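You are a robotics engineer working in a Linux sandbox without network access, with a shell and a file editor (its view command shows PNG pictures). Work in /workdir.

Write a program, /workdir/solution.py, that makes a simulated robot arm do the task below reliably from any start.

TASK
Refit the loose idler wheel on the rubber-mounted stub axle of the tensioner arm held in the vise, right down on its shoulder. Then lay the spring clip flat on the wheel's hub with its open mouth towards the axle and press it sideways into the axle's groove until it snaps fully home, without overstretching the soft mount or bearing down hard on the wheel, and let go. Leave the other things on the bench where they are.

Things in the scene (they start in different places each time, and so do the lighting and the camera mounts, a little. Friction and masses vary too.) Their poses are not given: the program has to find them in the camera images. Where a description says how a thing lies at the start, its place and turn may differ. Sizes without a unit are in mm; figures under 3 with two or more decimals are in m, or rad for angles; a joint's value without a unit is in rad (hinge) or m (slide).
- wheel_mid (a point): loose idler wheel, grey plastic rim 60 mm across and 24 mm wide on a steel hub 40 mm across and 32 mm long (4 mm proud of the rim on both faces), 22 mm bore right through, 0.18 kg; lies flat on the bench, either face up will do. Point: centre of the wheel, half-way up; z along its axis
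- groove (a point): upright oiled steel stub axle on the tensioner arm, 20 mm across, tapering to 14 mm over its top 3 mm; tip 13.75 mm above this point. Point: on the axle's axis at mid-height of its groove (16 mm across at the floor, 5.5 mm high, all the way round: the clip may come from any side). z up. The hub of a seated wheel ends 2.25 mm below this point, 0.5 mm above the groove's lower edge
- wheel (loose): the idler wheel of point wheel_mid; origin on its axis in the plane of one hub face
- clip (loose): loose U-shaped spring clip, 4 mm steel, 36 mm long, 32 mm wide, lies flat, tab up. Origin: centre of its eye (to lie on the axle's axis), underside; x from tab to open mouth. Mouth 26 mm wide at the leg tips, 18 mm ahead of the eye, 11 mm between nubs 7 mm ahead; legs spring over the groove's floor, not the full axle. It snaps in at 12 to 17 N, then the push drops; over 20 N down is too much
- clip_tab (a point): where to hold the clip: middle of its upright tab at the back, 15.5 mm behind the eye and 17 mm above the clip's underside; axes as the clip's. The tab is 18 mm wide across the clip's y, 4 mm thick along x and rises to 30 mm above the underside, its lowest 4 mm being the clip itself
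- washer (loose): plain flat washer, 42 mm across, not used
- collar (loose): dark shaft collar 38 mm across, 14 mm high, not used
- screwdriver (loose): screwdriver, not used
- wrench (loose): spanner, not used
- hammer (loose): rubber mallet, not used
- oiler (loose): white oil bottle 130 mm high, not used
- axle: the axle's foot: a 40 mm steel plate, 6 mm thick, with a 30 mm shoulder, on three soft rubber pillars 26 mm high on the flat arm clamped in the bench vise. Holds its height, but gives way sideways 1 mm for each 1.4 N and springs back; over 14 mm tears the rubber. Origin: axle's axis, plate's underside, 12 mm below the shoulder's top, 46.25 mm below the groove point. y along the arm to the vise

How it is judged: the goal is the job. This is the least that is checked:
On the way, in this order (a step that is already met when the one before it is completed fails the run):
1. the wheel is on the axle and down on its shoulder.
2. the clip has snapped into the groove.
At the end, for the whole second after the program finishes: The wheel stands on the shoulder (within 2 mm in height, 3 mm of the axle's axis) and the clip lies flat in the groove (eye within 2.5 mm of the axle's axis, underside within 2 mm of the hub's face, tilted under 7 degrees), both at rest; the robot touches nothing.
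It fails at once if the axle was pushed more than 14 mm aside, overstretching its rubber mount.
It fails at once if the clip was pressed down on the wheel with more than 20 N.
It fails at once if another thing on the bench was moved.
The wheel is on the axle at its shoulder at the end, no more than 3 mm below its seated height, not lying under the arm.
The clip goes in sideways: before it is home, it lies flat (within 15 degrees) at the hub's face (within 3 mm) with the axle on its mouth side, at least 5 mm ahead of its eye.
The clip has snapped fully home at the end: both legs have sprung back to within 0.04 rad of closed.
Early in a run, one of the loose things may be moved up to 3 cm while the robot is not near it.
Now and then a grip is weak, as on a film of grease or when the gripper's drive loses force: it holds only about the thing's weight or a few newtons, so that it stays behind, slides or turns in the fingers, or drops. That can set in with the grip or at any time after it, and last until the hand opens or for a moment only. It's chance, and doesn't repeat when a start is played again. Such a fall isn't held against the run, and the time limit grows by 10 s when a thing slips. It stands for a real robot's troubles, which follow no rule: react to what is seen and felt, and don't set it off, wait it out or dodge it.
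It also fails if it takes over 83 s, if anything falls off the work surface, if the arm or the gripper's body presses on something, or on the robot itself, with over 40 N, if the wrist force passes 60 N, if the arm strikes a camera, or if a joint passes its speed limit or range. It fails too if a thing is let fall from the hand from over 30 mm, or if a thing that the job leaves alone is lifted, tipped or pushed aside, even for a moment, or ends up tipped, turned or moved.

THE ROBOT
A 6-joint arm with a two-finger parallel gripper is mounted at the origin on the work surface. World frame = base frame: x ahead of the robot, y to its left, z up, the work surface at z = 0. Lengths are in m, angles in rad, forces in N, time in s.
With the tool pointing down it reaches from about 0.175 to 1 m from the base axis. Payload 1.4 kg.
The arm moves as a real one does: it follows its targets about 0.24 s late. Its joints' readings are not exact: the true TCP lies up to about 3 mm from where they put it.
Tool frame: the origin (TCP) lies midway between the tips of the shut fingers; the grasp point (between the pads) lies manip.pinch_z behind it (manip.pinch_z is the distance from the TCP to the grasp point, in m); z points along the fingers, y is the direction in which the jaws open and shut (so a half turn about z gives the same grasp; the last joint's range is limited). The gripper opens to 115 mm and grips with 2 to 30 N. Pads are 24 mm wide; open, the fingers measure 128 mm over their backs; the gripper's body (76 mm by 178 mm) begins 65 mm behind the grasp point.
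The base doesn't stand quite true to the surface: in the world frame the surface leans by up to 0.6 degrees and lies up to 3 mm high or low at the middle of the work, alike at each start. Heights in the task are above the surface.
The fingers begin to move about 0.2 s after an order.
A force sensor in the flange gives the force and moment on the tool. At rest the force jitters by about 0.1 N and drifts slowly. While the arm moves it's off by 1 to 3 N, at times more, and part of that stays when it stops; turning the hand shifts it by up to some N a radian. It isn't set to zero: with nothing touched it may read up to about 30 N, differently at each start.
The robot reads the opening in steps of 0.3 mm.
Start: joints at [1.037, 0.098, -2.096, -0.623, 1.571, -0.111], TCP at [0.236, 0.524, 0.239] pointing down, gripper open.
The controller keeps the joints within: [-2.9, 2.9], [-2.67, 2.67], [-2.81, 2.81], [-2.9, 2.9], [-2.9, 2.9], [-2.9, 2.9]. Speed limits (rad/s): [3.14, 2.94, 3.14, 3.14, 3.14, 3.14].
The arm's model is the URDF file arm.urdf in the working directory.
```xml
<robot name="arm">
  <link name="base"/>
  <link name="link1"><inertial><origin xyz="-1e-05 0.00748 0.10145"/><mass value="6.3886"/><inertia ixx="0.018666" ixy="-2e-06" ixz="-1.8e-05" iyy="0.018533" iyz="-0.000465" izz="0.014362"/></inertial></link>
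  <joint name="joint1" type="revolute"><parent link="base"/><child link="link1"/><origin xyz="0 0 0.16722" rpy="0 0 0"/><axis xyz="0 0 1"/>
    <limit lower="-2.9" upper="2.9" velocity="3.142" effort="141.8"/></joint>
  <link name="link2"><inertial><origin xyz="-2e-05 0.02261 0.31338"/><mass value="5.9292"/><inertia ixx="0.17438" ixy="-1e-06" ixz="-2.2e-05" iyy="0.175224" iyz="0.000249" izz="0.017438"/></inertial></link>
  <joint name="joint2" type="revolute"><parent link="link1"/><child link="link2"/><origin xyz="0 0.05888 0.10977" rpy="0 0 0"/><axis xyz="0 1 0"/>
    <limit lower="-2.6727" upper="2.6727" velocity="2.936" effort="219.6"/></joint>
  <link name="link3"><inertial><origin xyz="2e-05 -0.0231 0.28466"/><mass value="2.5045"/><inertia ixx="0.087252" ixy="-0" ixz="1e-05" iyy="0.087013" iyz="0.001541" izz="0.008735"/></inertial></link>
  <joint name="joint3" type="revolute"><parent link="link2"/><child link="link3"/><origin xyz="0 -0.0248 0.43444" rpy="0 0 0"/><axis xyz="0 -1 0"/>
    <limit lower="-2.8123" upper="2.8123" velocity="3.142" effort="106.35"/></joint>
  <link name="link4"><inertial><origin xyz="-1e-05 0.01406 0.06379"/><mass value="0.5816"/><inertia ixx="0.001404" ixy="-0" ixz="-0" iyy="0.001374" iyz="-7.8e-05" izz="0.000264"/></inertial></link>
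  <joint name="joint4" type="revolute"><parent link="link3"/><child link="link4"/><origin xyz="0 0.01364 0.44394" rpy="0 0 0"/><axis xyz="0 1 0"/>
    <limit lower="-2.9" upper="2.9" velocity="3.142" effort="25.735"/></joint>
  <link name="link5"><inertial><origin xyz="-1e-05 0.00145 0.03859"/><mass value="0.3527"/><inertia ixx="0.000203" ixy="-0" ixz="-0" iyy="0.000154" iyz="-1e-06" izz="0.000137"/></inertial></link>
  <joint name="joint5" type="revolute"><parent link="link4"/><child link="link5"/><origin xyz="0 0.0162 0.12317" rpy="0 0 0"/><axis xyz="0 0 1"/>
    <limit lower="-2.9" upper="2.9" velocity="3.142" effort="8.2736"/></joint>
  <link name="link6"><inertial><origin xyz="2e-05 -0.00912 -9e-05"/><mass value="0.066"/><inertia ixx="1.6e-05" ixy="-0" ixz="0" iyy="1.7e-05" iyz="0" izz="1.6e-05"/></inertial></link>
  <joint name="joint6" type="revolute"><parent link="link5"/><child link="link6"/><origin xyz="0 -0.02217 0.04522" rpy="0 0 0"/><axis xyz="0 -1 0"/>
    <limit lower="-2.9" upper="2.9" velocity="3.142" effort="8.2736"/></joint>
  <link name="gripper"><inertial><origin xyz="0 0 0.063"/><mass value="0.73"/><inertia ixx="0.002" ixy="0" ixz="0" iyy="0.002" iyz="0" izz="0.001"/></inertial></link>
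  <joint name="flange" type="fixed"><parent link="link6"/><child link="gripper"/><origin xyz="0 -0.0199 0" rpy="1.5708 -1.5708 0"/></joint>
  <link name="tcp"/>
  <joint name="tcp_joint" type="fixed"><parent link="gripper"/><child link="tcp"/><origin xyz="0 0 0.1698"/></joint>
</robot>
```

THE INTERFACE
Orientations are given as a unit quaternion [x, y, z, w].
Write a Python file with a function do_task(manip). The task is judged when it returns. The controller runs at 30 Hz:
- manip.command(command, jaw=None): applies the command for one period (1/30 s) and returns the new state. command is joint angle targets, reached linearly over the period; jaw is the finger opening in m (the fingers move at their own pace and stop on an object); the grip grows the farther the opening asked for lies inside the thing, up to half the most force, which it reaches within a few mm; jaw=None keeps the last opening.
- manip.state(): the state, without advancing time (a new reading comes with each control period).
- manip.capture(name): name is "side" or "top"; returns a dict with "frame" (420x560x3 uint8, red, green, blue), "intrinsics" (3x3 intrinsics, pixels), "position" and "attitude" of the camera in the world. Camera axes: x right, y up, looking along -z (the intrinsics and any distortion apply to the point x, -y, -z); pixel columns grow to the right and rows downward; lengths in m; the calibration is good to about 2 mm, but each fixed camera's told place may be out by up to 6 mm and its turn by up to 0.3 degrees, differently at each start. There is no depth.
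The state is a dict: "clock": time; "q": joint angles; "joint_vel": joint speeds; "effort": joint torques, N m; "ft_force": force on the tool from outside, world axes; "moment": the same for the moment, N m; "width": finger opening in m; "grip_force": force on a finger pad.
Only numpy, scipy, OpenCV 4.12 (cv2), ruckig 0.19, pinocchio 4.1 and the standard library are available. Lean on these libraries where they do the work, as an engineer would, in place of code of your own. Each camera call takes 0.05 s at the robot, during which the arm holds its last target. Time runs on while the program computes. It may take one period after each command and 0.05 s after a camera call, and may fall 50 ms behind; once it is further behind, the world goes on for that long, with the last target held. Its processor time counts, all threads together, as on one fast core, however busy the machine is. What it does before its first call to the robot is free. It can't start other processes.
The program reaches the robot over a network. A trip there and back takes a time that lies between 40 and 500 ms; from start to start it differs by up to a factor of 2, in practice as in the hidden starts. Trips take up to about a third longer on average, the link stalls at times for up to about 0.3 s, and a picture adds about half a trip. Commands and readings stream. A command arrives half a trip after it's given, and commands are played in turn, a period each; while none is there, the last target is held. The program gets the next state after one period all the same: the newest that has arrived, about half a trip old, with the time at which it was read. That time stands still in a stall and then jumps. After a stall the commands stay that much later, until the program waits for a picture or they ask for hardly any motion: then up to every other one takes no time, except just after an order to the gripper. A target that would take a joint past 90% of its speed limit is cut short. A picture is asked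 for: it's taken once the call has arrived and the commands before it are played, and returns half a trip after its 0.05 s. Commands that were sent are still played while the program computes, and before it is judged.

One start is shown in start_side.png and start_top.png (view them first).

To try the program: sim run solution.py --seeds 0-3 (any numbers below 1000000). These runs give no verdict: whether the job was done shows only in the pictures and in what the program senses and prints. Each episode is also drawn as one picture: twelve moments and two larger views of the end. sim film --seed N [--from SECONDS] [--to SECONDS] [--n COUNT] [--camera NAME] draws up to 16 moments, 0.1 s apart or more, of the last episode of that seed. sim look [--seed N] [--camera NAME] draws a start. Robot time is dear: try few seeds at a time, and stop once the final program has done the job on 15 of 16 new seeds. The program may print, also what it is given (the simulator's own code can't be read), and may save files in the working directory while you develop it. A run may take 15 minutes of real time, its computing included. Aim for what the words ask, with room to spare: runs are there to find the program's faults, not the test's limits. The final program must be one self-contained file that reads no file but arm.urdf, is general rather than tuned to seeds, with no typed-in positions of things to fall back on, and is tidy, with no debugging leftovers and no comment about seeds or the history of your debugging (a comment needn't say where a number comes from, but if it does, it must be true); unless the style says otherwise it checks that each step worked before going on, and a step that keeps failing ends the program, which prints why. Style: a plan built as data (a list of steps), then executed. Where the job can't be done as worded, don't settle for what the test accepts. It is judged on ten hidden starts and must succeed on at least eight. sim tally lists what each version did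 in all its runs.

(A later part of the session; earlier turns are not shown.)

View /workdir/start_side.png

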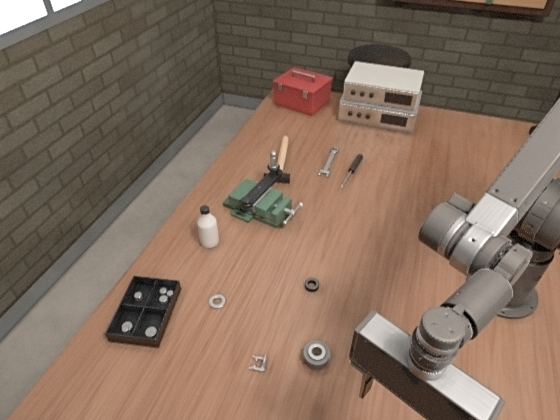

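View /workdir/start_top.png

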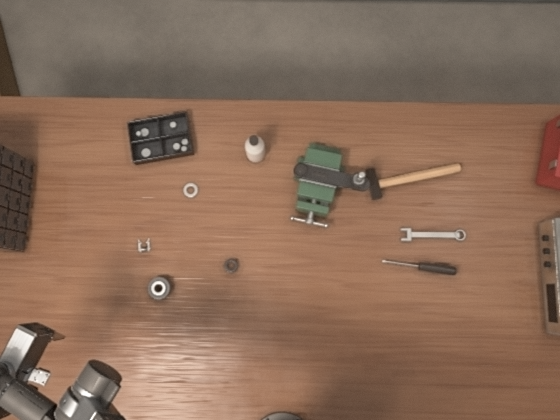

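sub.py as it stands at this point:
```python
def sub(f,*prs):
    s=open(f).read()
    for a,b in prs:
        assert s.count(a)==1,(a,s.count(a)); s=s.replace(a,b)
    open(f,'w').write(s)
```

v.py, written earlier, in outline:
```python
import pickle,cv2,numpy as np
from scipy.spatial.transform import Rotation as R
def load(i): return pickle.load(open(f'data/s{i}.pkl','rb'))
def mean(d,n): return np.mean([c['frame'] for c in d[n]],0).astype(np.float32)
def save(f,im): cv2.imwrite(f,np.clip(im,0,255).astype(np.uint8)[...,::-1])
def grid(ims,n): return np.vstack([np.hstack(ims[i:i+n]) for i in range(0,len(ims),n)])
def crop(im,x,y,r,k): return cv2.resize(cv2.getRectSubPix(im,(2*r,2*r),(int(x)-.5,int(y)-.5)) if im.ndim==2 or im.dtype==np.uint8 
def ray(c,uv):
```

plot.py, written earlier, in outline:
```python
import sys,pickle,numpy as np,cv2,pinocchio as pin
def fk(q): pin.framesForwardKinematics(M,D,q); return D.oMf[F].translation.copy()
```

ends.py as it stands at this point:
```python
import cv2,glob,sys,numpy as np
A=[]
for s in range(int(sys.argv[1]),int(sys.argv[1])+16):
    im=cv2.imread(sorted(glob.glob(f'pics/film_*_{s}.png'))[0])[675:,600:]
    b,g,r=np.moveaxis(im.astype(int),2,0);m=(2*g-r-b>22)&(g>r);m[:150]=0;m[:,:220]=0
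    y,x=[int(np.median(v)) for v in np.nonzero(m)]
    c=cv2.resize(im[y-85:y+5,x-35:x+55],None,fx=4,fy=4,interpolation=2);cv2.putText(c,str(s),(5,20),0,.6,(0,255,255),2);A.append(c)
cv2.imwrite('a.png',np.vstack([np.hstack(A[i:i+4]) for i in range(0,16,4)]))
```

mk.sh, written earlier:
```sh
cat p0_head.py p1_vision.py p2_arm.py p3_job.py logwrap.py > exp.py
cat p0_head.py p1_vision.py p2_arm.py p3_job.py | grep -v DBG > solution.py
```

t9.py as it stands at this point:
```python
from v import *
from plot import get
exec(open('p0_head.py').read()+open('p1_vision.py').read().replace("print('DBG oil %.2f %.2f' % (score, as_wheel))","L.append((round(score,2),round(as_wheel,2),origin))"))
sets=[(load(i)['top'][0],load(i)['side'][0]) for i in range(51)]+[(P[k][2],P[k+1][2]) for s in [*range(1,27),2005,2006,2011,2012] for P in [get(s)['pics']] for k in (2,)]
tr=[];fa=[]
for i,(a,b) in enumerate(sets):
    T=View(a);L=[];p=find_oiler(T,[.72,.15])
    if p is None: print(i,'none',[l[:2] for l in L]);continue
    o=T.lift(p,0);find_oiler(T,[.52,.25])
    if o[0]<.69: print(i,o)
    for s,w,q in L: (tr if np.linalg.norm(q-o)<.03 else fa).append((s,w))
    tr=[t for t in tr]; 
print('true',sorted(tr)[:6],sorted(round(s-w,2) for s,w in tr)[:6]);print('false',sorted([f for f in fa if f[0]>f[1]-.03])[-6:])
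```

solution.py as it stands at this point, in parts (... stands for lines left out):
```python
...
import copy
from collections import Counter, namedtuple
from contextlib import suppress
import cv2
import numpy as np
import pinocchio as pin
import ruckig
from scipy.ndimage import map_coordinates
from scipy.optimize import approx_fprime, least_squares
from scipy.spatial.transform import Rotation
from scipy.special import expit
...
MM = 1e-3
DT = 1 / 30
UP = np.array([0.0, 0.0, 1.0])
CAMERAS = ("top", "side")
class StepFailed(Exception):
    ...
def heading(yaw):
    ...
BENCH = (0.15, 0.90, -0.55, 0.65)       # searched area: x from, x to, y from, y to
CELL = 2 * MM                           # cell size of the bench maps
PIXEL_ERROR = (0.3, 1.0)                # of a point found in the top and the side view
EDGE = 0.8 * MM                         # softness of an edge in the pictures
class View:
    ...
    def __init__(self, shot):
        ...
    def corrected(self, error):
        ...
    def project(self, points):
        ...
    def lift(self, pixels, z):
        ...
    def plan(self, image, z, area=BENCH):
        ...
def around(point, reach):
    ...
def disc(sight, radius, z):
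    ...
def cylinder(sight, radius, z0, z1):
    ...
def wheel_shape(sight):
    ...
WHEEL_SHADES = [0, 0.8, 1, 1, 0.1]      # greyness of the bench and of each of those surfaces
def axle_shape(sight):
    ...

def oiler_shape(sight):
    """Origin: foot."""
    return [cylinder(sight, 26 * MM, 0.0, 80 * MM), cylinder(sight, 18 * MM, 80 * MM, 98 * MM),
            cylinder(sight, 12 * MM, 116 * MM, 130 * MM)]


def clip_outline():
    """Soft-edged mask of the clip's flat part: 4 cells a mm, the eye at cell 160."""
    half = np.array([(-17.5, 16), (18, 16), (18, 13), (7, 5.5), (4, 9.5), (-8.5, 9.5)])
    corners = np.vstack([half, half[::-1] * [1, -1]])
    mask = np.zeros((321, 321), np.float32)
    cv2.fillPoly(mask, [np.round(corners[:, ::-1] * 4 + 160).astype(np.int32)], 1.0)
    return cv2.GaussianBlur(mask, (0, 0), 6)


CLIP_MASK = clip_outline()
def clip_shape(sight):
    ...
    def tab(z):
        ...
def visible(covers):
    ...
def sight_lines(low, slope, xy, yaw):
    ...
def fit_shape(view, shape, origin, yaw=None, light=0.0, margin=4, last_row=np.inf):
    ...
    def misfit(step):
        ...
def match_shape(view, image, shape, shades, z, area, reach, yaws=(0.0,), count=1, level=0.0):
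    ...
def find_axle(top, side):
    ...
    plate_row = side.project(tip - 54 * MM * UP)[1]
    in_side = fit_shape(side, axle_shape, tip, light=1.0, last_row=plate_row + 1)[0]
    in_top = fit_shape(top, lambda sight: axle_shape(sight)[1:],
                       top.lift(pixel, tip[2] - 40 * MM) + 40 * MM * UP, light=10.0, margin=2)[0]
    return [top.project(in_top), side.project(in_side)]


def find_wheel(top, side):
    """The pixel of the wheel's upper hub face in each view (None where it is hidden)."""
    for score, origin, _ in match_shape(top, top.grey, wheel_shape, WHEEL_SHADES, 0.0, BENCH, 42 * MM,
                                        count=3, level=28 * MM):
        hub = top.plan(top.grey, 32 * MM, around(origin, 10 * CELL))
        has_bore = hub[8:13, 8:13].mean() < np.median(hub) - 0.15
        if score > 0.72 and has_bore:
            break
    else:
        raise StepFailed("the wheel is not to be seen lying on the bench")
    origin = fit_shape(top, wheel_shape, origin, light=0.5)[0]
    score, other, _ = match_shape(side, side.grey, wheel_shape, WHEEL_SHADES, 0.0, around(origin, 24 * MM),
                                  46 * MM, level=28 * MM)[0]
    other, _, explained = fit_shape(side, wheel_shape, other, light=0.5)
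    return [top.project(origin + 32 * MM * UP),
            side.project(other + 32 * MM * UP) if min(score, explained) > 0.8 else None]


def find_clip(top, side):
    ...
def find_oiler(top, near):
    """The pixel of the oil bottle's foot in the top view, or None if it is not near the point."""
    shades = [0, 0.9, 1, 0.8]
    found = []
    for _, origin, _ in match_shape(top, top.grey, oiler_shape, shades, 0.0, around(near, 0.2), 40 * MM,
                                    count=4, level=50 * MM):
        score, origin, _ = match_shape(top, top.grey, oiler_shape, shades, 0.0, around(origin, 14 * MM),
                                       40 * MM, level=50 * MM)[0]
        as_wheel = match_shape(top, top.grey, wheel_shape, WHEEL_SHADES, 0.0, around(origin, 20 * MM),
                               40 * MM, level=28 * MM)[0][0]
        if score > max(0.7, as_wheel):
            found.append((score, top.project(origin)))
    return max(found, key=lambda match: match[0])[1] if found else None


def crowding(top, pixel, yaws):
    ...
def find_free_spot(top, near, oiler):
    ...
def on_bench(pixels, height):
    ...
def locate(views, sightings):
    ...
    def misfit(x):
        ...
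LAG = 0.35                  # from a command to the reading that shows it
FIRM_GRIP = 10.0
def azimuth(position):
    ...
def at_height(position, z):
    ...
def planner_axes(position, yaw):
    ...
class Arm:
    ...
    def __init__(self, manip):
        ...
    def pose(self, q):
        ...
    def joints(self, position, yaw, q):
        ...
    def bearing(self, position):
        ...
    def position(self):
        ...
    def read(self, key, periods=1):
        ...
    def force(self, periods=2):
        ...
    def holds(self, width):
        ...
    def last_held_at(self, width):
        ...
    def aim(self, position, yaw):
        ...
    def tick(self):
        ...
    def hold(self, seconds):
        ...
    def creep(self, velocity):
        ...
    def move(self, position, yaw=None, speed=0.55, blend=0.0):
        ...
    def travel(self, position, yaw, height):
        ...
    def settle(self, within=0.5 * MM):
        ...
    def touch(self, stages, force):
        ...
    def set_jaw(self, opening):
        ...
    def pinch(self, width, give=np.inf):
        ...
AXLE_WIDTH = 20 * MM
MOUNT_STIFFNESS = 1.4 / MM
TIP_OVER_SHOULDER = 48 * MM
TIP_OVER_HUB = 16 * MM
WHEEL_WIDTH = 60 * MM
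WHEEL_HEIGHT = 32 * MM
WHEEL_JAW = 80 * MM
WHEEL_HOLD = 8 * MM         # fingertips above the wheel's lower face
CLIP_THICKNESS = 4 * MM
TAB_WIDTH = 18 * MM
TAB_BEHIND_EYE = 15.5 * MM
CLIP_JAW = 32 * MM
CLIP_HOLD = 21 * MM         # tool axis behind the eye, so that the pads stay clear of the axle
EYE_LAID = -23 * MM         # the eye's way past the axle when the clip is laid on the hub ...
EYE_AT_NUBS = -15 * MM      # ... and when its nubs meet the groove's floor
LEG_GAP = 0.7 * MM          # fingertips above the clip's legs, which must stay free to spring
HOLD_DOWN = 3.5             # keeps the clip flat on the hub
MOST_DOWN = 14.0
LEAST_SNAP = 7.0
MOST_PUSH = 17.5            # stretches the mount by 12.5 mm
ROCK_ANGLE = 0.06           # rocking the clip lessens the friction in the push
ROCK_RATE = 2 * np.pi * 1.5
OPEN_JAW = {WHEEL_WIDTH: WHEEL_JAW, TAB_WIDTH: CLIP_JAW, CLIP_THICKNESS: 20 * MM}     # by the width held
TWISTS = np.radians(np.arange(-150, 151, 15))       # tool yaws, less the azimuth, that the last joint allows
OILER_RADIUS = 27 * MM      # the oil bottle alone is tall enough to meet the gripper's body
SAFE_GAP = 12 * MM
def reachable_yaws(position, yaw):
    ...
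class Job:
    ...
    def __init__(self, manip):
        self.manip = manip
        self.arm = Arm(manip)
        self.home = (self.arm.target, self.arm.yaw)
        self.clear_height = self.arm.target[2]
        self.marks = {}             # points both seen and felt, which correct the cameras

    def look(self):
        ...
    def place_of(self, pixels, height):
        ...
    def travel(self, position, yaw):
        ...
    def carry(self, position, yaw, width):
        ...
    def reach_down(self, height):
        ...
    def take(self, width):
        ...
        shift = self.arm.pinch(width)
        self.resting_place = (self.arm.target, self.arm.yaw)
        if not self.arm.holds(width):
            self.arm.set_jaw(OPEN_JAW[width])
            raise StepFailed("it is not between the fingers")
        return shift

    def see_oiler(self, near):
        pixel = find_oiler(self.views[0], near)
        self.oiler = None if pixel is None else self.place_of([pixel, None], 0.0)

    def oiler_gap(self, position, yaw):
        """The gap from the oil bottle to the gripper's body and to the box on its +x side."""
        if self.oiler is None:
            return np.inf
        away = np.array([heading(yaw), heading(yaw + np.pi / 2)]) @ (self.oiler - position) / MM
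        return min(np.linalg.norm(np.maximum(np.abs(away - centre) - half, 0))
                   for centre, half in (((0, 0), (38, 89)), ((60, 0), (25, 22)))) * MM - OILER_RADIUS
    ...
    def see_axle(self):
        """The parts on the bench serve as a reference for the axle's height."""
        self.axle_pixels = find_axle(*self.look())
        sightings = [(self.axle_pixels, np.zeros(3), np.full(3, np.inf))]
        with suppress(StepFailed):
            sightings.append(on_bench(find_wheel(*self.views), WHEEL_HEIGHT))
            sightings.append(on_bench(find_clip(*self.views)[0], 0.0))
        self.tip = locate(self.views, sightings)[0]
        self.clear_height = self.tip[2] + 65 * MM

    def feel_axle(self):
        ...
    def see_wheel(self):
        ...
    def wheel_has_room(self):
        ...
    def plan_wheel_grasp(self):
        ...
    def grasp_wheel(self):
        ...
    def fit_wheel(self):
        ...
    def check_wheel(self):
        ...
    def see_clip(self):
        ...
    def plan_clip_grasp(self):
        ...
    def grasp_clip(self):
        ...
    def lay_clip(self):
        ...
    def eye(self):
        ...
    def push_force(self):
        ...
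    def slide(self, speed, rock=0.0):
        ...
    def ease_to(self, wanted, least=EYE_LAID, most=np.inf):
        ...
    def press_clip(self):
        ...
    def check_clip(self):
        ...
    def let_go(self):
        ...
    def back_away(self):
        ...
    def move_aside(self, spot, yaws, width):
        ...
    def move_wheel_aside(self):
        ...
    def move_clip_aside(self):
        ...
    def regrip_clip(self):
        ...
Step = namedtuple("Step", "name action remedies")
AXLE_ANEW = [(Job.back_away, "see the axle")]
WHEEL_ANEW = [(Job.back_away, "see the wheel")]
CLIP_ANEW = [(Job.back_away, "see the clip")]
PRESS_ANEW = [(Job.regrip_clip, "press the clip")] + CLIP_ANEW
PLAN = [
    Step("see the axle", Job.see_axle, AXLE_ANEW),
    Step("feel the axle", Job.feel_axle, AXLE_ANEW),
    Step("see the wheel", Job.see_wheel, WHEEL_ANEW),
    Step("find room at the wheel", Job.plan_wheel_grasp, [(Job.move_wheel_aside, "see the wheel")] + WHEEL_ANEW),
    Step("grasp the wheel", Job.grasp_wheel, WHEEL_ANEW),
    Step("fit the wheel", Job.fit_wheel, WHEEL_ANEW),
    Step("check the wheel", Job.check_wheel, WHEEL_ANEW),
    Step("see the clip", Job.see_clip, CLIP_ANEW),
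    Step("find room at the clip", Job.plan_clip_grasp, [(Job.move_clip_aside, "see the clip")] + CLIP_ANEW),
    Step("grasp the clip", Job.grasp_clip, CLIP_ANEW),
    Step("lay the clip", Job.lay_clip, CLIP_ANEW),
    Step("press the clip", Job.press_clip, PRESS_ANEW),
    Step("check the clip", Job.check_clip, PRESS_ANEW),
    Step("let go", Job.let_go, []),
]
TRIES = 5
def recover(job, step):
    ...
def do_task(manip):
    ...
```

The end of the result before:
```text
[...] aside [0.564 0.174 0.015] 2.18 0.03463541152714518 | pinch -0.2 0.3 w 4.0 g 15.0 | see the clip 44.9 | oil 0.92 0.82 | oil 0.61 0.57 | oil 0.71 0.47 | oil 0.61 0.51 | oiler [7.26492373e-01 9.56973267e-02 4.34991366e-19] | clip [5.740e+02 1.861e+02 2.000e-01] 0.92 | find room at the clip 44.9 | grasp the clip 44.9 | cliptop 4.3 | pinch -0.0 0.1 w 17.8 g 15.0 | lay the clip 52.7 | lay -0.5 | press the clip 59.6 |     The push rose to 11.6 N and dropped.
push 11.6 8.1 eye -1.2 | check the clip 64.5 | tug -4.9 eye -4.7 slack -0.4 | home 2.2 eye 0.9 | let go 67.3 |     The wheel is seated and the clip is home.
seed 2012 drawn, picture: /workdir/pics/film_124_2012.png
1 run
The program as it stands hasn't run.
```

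```bash
cd /workdir; python3 - <<'E'
from sub import sub
sub('p1_vision.py',
("""        hub = top.plan(top.grey, 32 * MM, around(origin, 10 * CELL))
        has_bore = hub[8:13, 8:13].mean() < np.median(hub) - 0.15
        if score > 0.72 and has_bore:""","        if score > 0.72 and has_bore(top, origin):"),
("def find_wheel(",'''def has_bore(top, origin):
    hub = top.plan(top.grey, 32 * MM, around(origin, 10 * CELL))
    return hub[8:13, 8:13].mean() < np.median(hub) - 0.15


def find_wheel('''),
("level=28 * MM)[0][0]\n        print('DBG oil %.2f %.2f' % (score, as_wheel))\n        if score > max(0.7, as_wheel):","level=28 * MM)[0][1]\n        if score > 0.76 and not has_bore(top, as_wheel):"))
sub('p3_job.py',
("""    def see_oiler(self, near):
        pixel = find_oiler(self.views[0], near)
        self.oiler = None if pixel is None else self.place_of([pixel, None], 0.0)
""","""    def see_oiler(self, near):
        \"\"\"The arm may hide the bottle, so its last known place is kept.\"\"\"
        pixel = find_oiler(self.views[0], near)
        if pixel is not None:
            self.oiler = self.place_of([pixel, None], 0.0)
"""),
("        self.marks = {} ","        self.oiler = None\n        self.marks = {} "),
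("        self.tip = locate(self.views, sightings)[0]\n","        self.tip, *parts = locate(self.views, sightings)\n        for part in parts:\n            self.see_oiler(part)\n"))
E
sh mk.sh; cat > t9.py <<'E'
from v import *
from plot import get
exec(open('solution.py').read().replace("        if score > 0.76 and not","        L.append((round(score,2),has_bore(top,as_wheel),origin))\n        if score > 0.76 and not"))
sets=[(load(i)['top'][0],load(i)['side'][0]) for i in range(51)]+[(P[k][2],P[k+1][2]) for s in [*range(1,27),2000,2005,2006,2011,2012] for P in [get(s)['pics']] for k in (2,)]
tr=[];fa=[];n=0
for i,(a,b) in enumerate(sets):
    T,S=View(a),View(b);L=[];wp=find_wheel(T,S)[0];w=T.lift(wp,.032);c=T.lift(find_clip(T,S)[0][0],0)
    for near in ([.72,.12],w,c): find_oiler(T,near)
    for s,bore,q in L:
        if q[0]>.69 and s>.74: tr.append((s,bool(bore)))
        elif not bore: fa.append(s)
    cl=crowding(T,wp,azimuth(w)+TWISTS)<.02; n+=not any(cl[k:k+7].all() for k in range(len(cl)-6))
    find_free_spot(T,w,None)
print('true',sorted(tr)[:5],sum(b for s,b in tr),'false',sorted(fa)[-6:],'crowded',n,'of',len(sets))
E
OMP_NUM_THREADS=1 python3 t9.py; sim tally | tail -3; grep -nE 'DBG|seed' solution.py; awk 'length>120' solution.py
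```

```text
true [(0.81, False), (0.81, False), (0.81, False), (0.82, False), (0.82, False)] 0 false [0.78, 0.78, 0.78, 0.78, 0.79, 0.79] crowded 0 of 82
version 23, exp.py: 4 runs, on seeds 2005-2006,2011-2012; peak wrist force 13 N, highest fall 0 mm, largest shift of a thing to be left alone 0 mm
version 24, exp.py: 2 runs, on seeds 2000,2012; peak wrist force 13 N, highest fall 0 mm, largest shift of a thing to be left alone 0 mm
The program as it stands hasn't run.
```

```bash
cd /workdir; python3 - <<'E'
from sub import sub
sub('p1_vision.py',("if score > 0.76 and not has_bore(top, as_wheel):","if score > 0.76 and not has_bore(top, as_wheel) and np.linalg.norm(origin[:2] - near[:2]) < 0.19:"))
sub('t9.py',("L.append((round(score,2),has_bore(top,as_wheel),origin))","L.extend([(round(score,2),has_bore(top,as_wheel),origin)]*int(np.linalg.norm(origin[:2]-near[:2])<.19))"),("fa.append(s)","fa.append((s,i,q[:2].round(2).tolist()))"))
E
sh mk.sh; OMP_NUM_THREADS=1 python3 t9.py
```

```text
true [(0.81, False), (0.81, False), (0.82, False), (0.82, False), (0.82, False)] 0 false [(0.76, 28, [0.49, 0.16]), (0.76, 54, [0.48, 0.13]), (0.76, 80, [0.44, 0.11]), (0.77, 17, [0.45, 0.11]), (0.78, 35, [0.45, 0.11]), (0.79, 46, [0.47, 0.11])] crowded 0 of 82
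```

```bash
cd /workdir; python3 - <<'E'
from sub import sub
sub('p1_vision.py',("        if score > 0.76 and not has_bore(top, as_wheel) and np.linalg.norm(origin[:2] - near[:2]) < 0.19:",
"""        as_collar = match_shape(top, top.grey, collar_shape, [0, 1], 0.0, around(origin, 20 * MM), 40 * MM)[0][0]
        is_near = np.linalg.norm(origin[:2] - near[:2]) < 0.19
        if score > max(0.76, as_collar) and not has_bore(top, as_wheel) and is_near:"""),
("def clip_outline(",'''def collar_shape(sight):
    """Origin: foot."""
    return [cylinder(sight, 19 * MM, 0.0, 14 * MM)]


def clip_outline('''))
s=open('t9.py').read().replace("score > 0.76 and not","score > max(0.76, as_collar) and not").replace("<.19))","<.19 and (score>as_collar or (origin[0]>.69 and score>.76 and bool(print('lost',score,as_collar))))))")
open('t9.py','w').write(s)
E
sh mk.sh; OMP_NUM_THREADS=1 python3 t9.py | tee t9.log; grep -nE 'DBG|seed' solution.py; awk 'length>120' solution.py
grep -q lost t9.log || { sim run solution.py --seeds 3000-3007 | grep -vE 'printed|drawn' | sed 's/(forces.*limit)//'; sim tally | tail -1; }
```

```text
true [(0.81, False), (0.81, False), (0.82, False), (0.82, False), (0.82, False)] 0 false [(0.66, 74, [0.64, 0.32]), (0.68, 65, [0.58, -0.0]), (0.69, 58, [0.69, -0.07]), (0.69, 78, [0.7, -0.06]), (0.7, 72, [0.73, 0.0]), (0.7, 79, [0.63, 0.35])] crowded 0 of 82
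seed 3000: ran (58.37 s, 0.55 s of it while the program computed)
  peaks : {'wrist_N': 13.34, 'joint_speed': 0.6}
    The push rose to 12.5 N and dropped.
    The wheel is seated and the clip is home.
seed 3001: ran (58.71 s, 0.79 s of it while the program computed)
  peaks : {'wrist_N': 13.02, 'joint_speed': 0.6}
    The push rose to 12.8 N and dropped.
    The wheel is seated and the clip is home.
seed 3002: ran (58.47 s, 0.55 s of it while the program computed)
  peaks : {'wrist_N': 13.52, 'joint_speed': 0.6}
    The push rose to 12.3 N and dropped.
    The wheel is seated and the clip is home.
seed 3003: ran (56.58 s, 0.88 s of it while the program computed)
  peaks : {'wrist_N': 12.88, 'joint_speed': 0.6}
    The push rose to 12.8 N and dropped.
    The wheel is seated and the clip is home.
seed 3004: ran (57.32 s, 0.57 s of it while the program computed)
  peaks : {'wrist_N': 12.27, 'joint_speed': 0.6}
    The push rose to 11.8 N and dropped.
    The wheel is seated and the clip is home.
seed 3005: ran (57.27 s, 0.71 s of it while the program computed)
  peaks : {'wrist_N': 13.08, 'joint_speed': 0.6}
    The push rose to 12.9 N and dropped.
    The wheel is seated and the clip is home.
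seed 3006: ran (57.78 s, 0.47 s of it while the program computed)
  peaks : {'wrist_N': 14.39, 'joint_speed': 0.61}
    The push rose to 11.5 N and dropped.
    The wheel is seated and the clip is home.
seed 3007: ran (80.99 s, 0.73 s of it while the program computed)
  peaks : {'wrist_N': 13.08, 'joint_speed': 0.6}
    Could not lay the clip: the clip does not lie flat on the hub
    The push rose to 12.9 N and dropped.
    The wheel is seated and the clip is home.
8 run
version 25, solution.py as it stands: 8 runs, on seeds 3000-3007; peak wrist force 14 N, highest fall 0 mm, largest shift of a thing to be left alone 0 mm
```

```bash
cd /workdir; sim run solution.py --seeds 3008-3015 | grep -vE 'printed|drawn' | sed 's/(forces.*limit)//'; sim tally | tail -1; python3 ends.py 3000
```

View /workdir/a.png

```text
seed 3008: ran (57.87 s, 0.42 s of it while the program computed)
  peaks : {'wrist_N': 12.75, 'joint_speed': 0.6}
    The push rose to 12.6 N and dropped.
    The wheel is seated and the clip is home.
seed 3009: ran (41.41 s, 1.56 s of it while the program computed)
  peaks : {'wrist_N': 1.48, 'joint_speed': 0.42}
    Could not feel the axle: the axle is not between the fingers
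    Could not feel the axle: the axle is not between the fingers
    Could not feel the axle: the axle is not between the fingers
    Could not feel the axle: the axle is not between the fingers
    Could not feel the axle: the axle is not between the fingers
    Giving up, the job is not done: the axle is not between the fingers
seed 3010: ran (58.13 s, 0.58 s of it while the program computed)
  peaks : {'wrist_N': 12.16, 'joint_speed': 0.59}
    The push rose to 12.3 N and dropped.
    The wheel is seated and the clip is home.
seed 3011: ran (57.76 s, 0.51 s of it while the program computed)
  peaks : {'wrist_N': 12.37, 'joint_speed': 0.6}
    The push rose to 12.4 N and dropped.
    The wheel is seated and the clip is home.
seed 3012: ran (57.48 s, 0.53 s of it while the program computed)
  peaks : {'wrist_N': 12.34, 'joint_speed': 0.6}
    The push rose to 12.3 N and dropped.
    The wheel is seated and the clip is home.
seed 3013: ran (59.76 s, 0.71 s of it while the program computed)
  peaks : {'wrist_N': 13.36, 'joint_speed': 0.6}
    The push rose to 12.8 N and dropped.
    The wheel is seated and the clip is home.
seed 3014: ran (58.81 s, 0.53 s of it while the program computed)
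  peaks : {'wrist_N': 13.0, 'joint_speed': 0.6}
    The push rose to 12.4 N and dropped.
    The wheel is seated and the clip is home.
seed 3015: ran (58.71 s, 0.69 s of it while the program computed)
  peaks : {'wrist_N': 12.91, 'joint_speed': 0.6}
    The push rose to 12.3 N and dropped.
    The wheel is seated and the clip is home.
8 run
version 25, solution.py as it stands: 16 runs, on seeds 3000-3015; peak wrist force 14 N, highest fall 0 mm, largest shift of a thing to be left alone 0 mm
```

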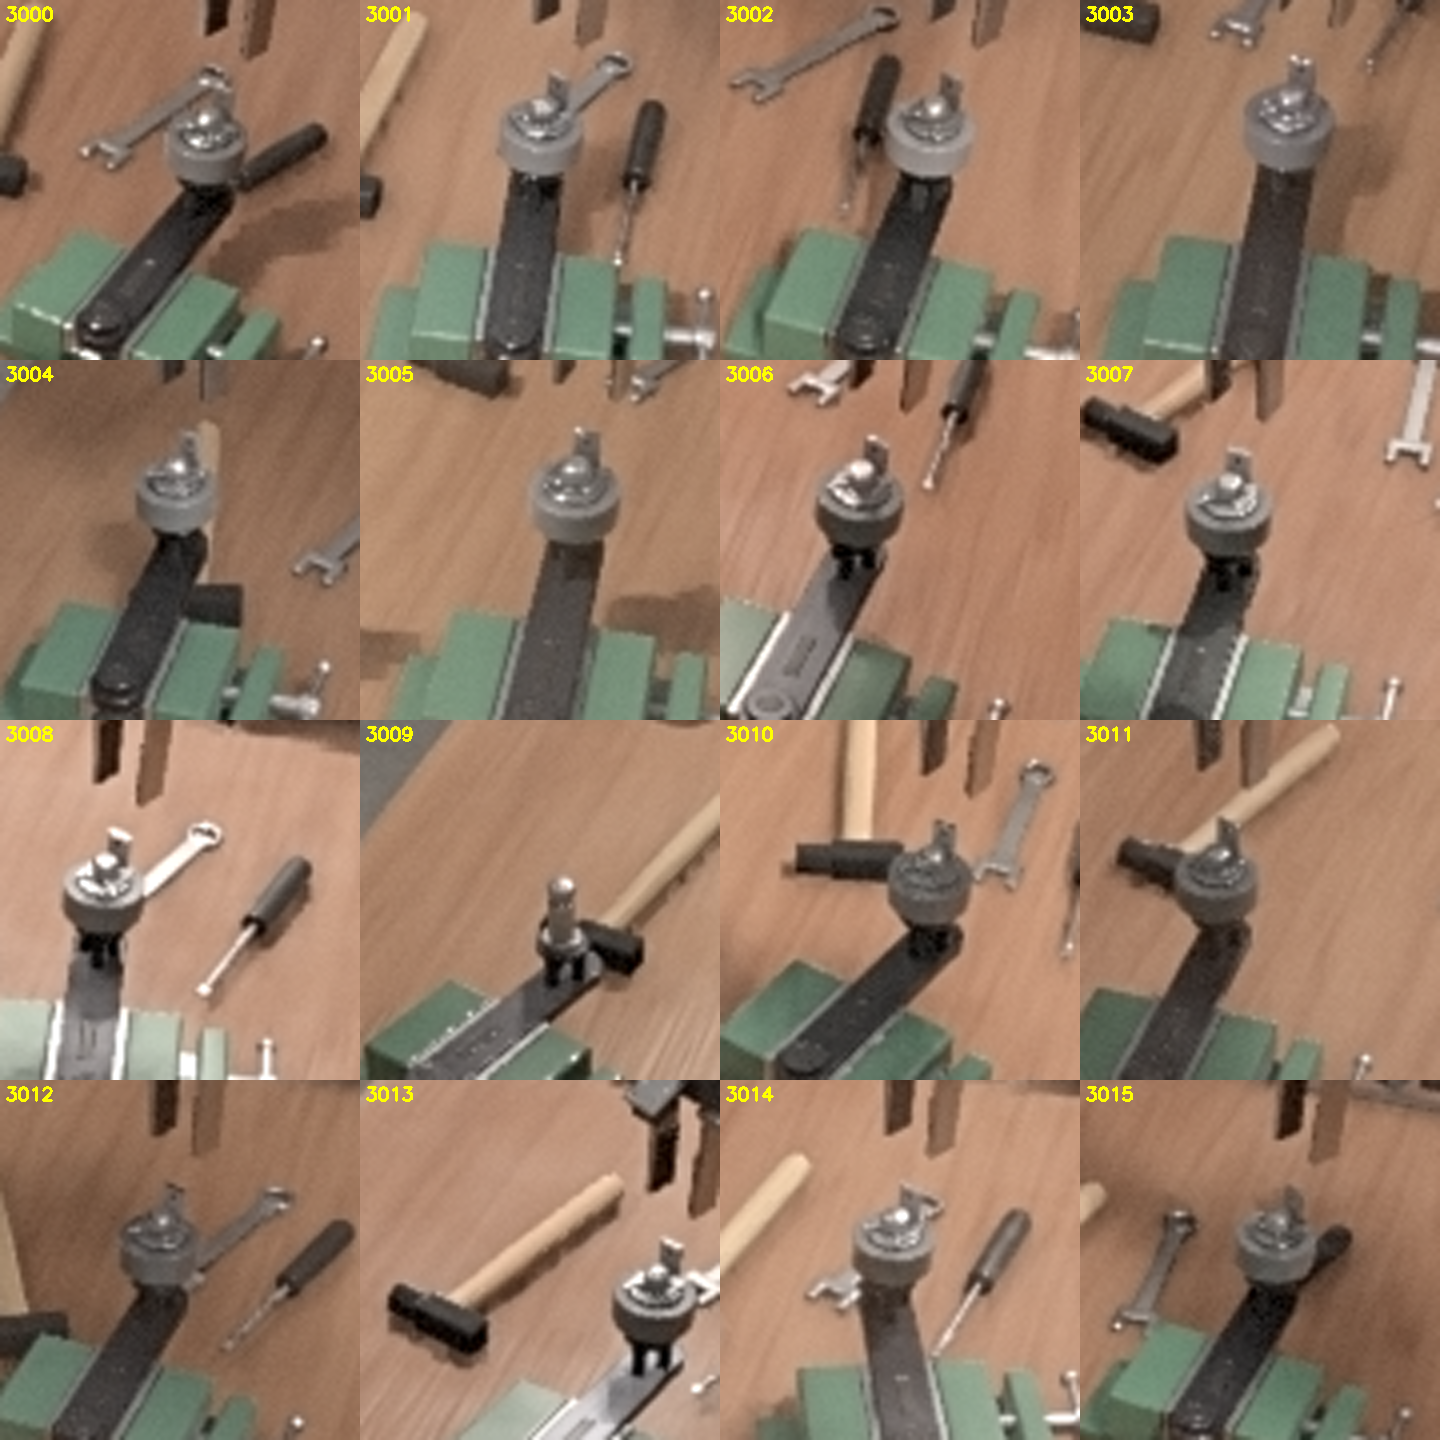

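```bash
cd /workdir; cp pics/film_*_3009.png b.png; mkdir -p dev; for f in *.py *.sh *.log *.txt data; do [ "$f" = solution.py ] || mv "$f" dev/; done; rm -rf __pycache__ a.png c.png; ls; sim tally | tail -1
```

View /workdir/b.png

```text
arm.urdf
b.png
dev
pics
solution.py
start_side.png
start_top.png
version 25, solution.py as it stands: 16 runs, on seeds 3000-3015; peak wrist force 14 N, highest fall 0 mm, largest shift of a thing to be left alone 0 mm
```

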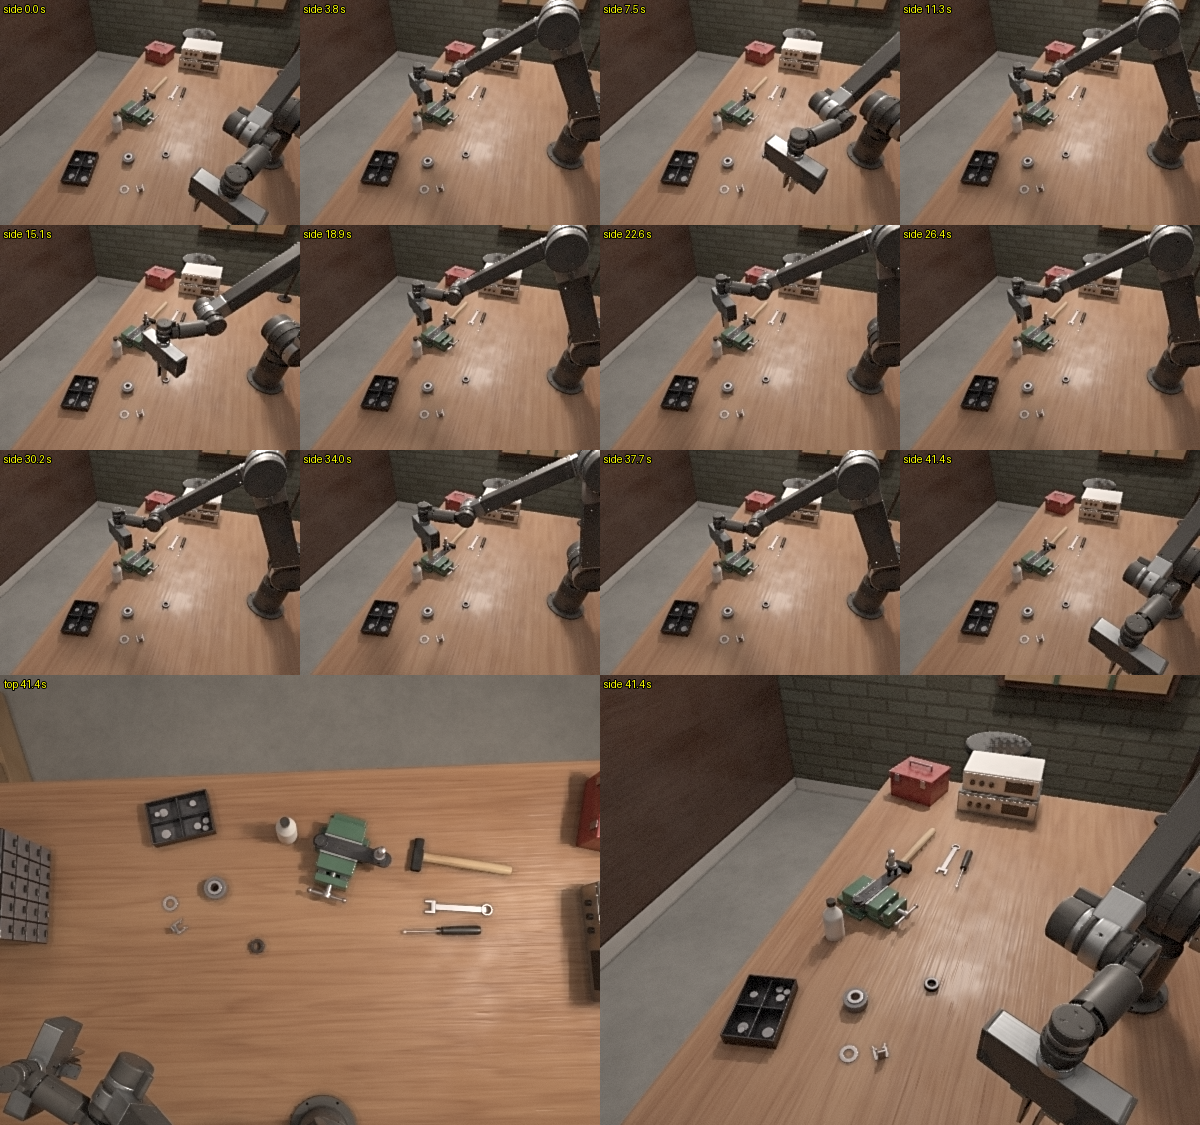

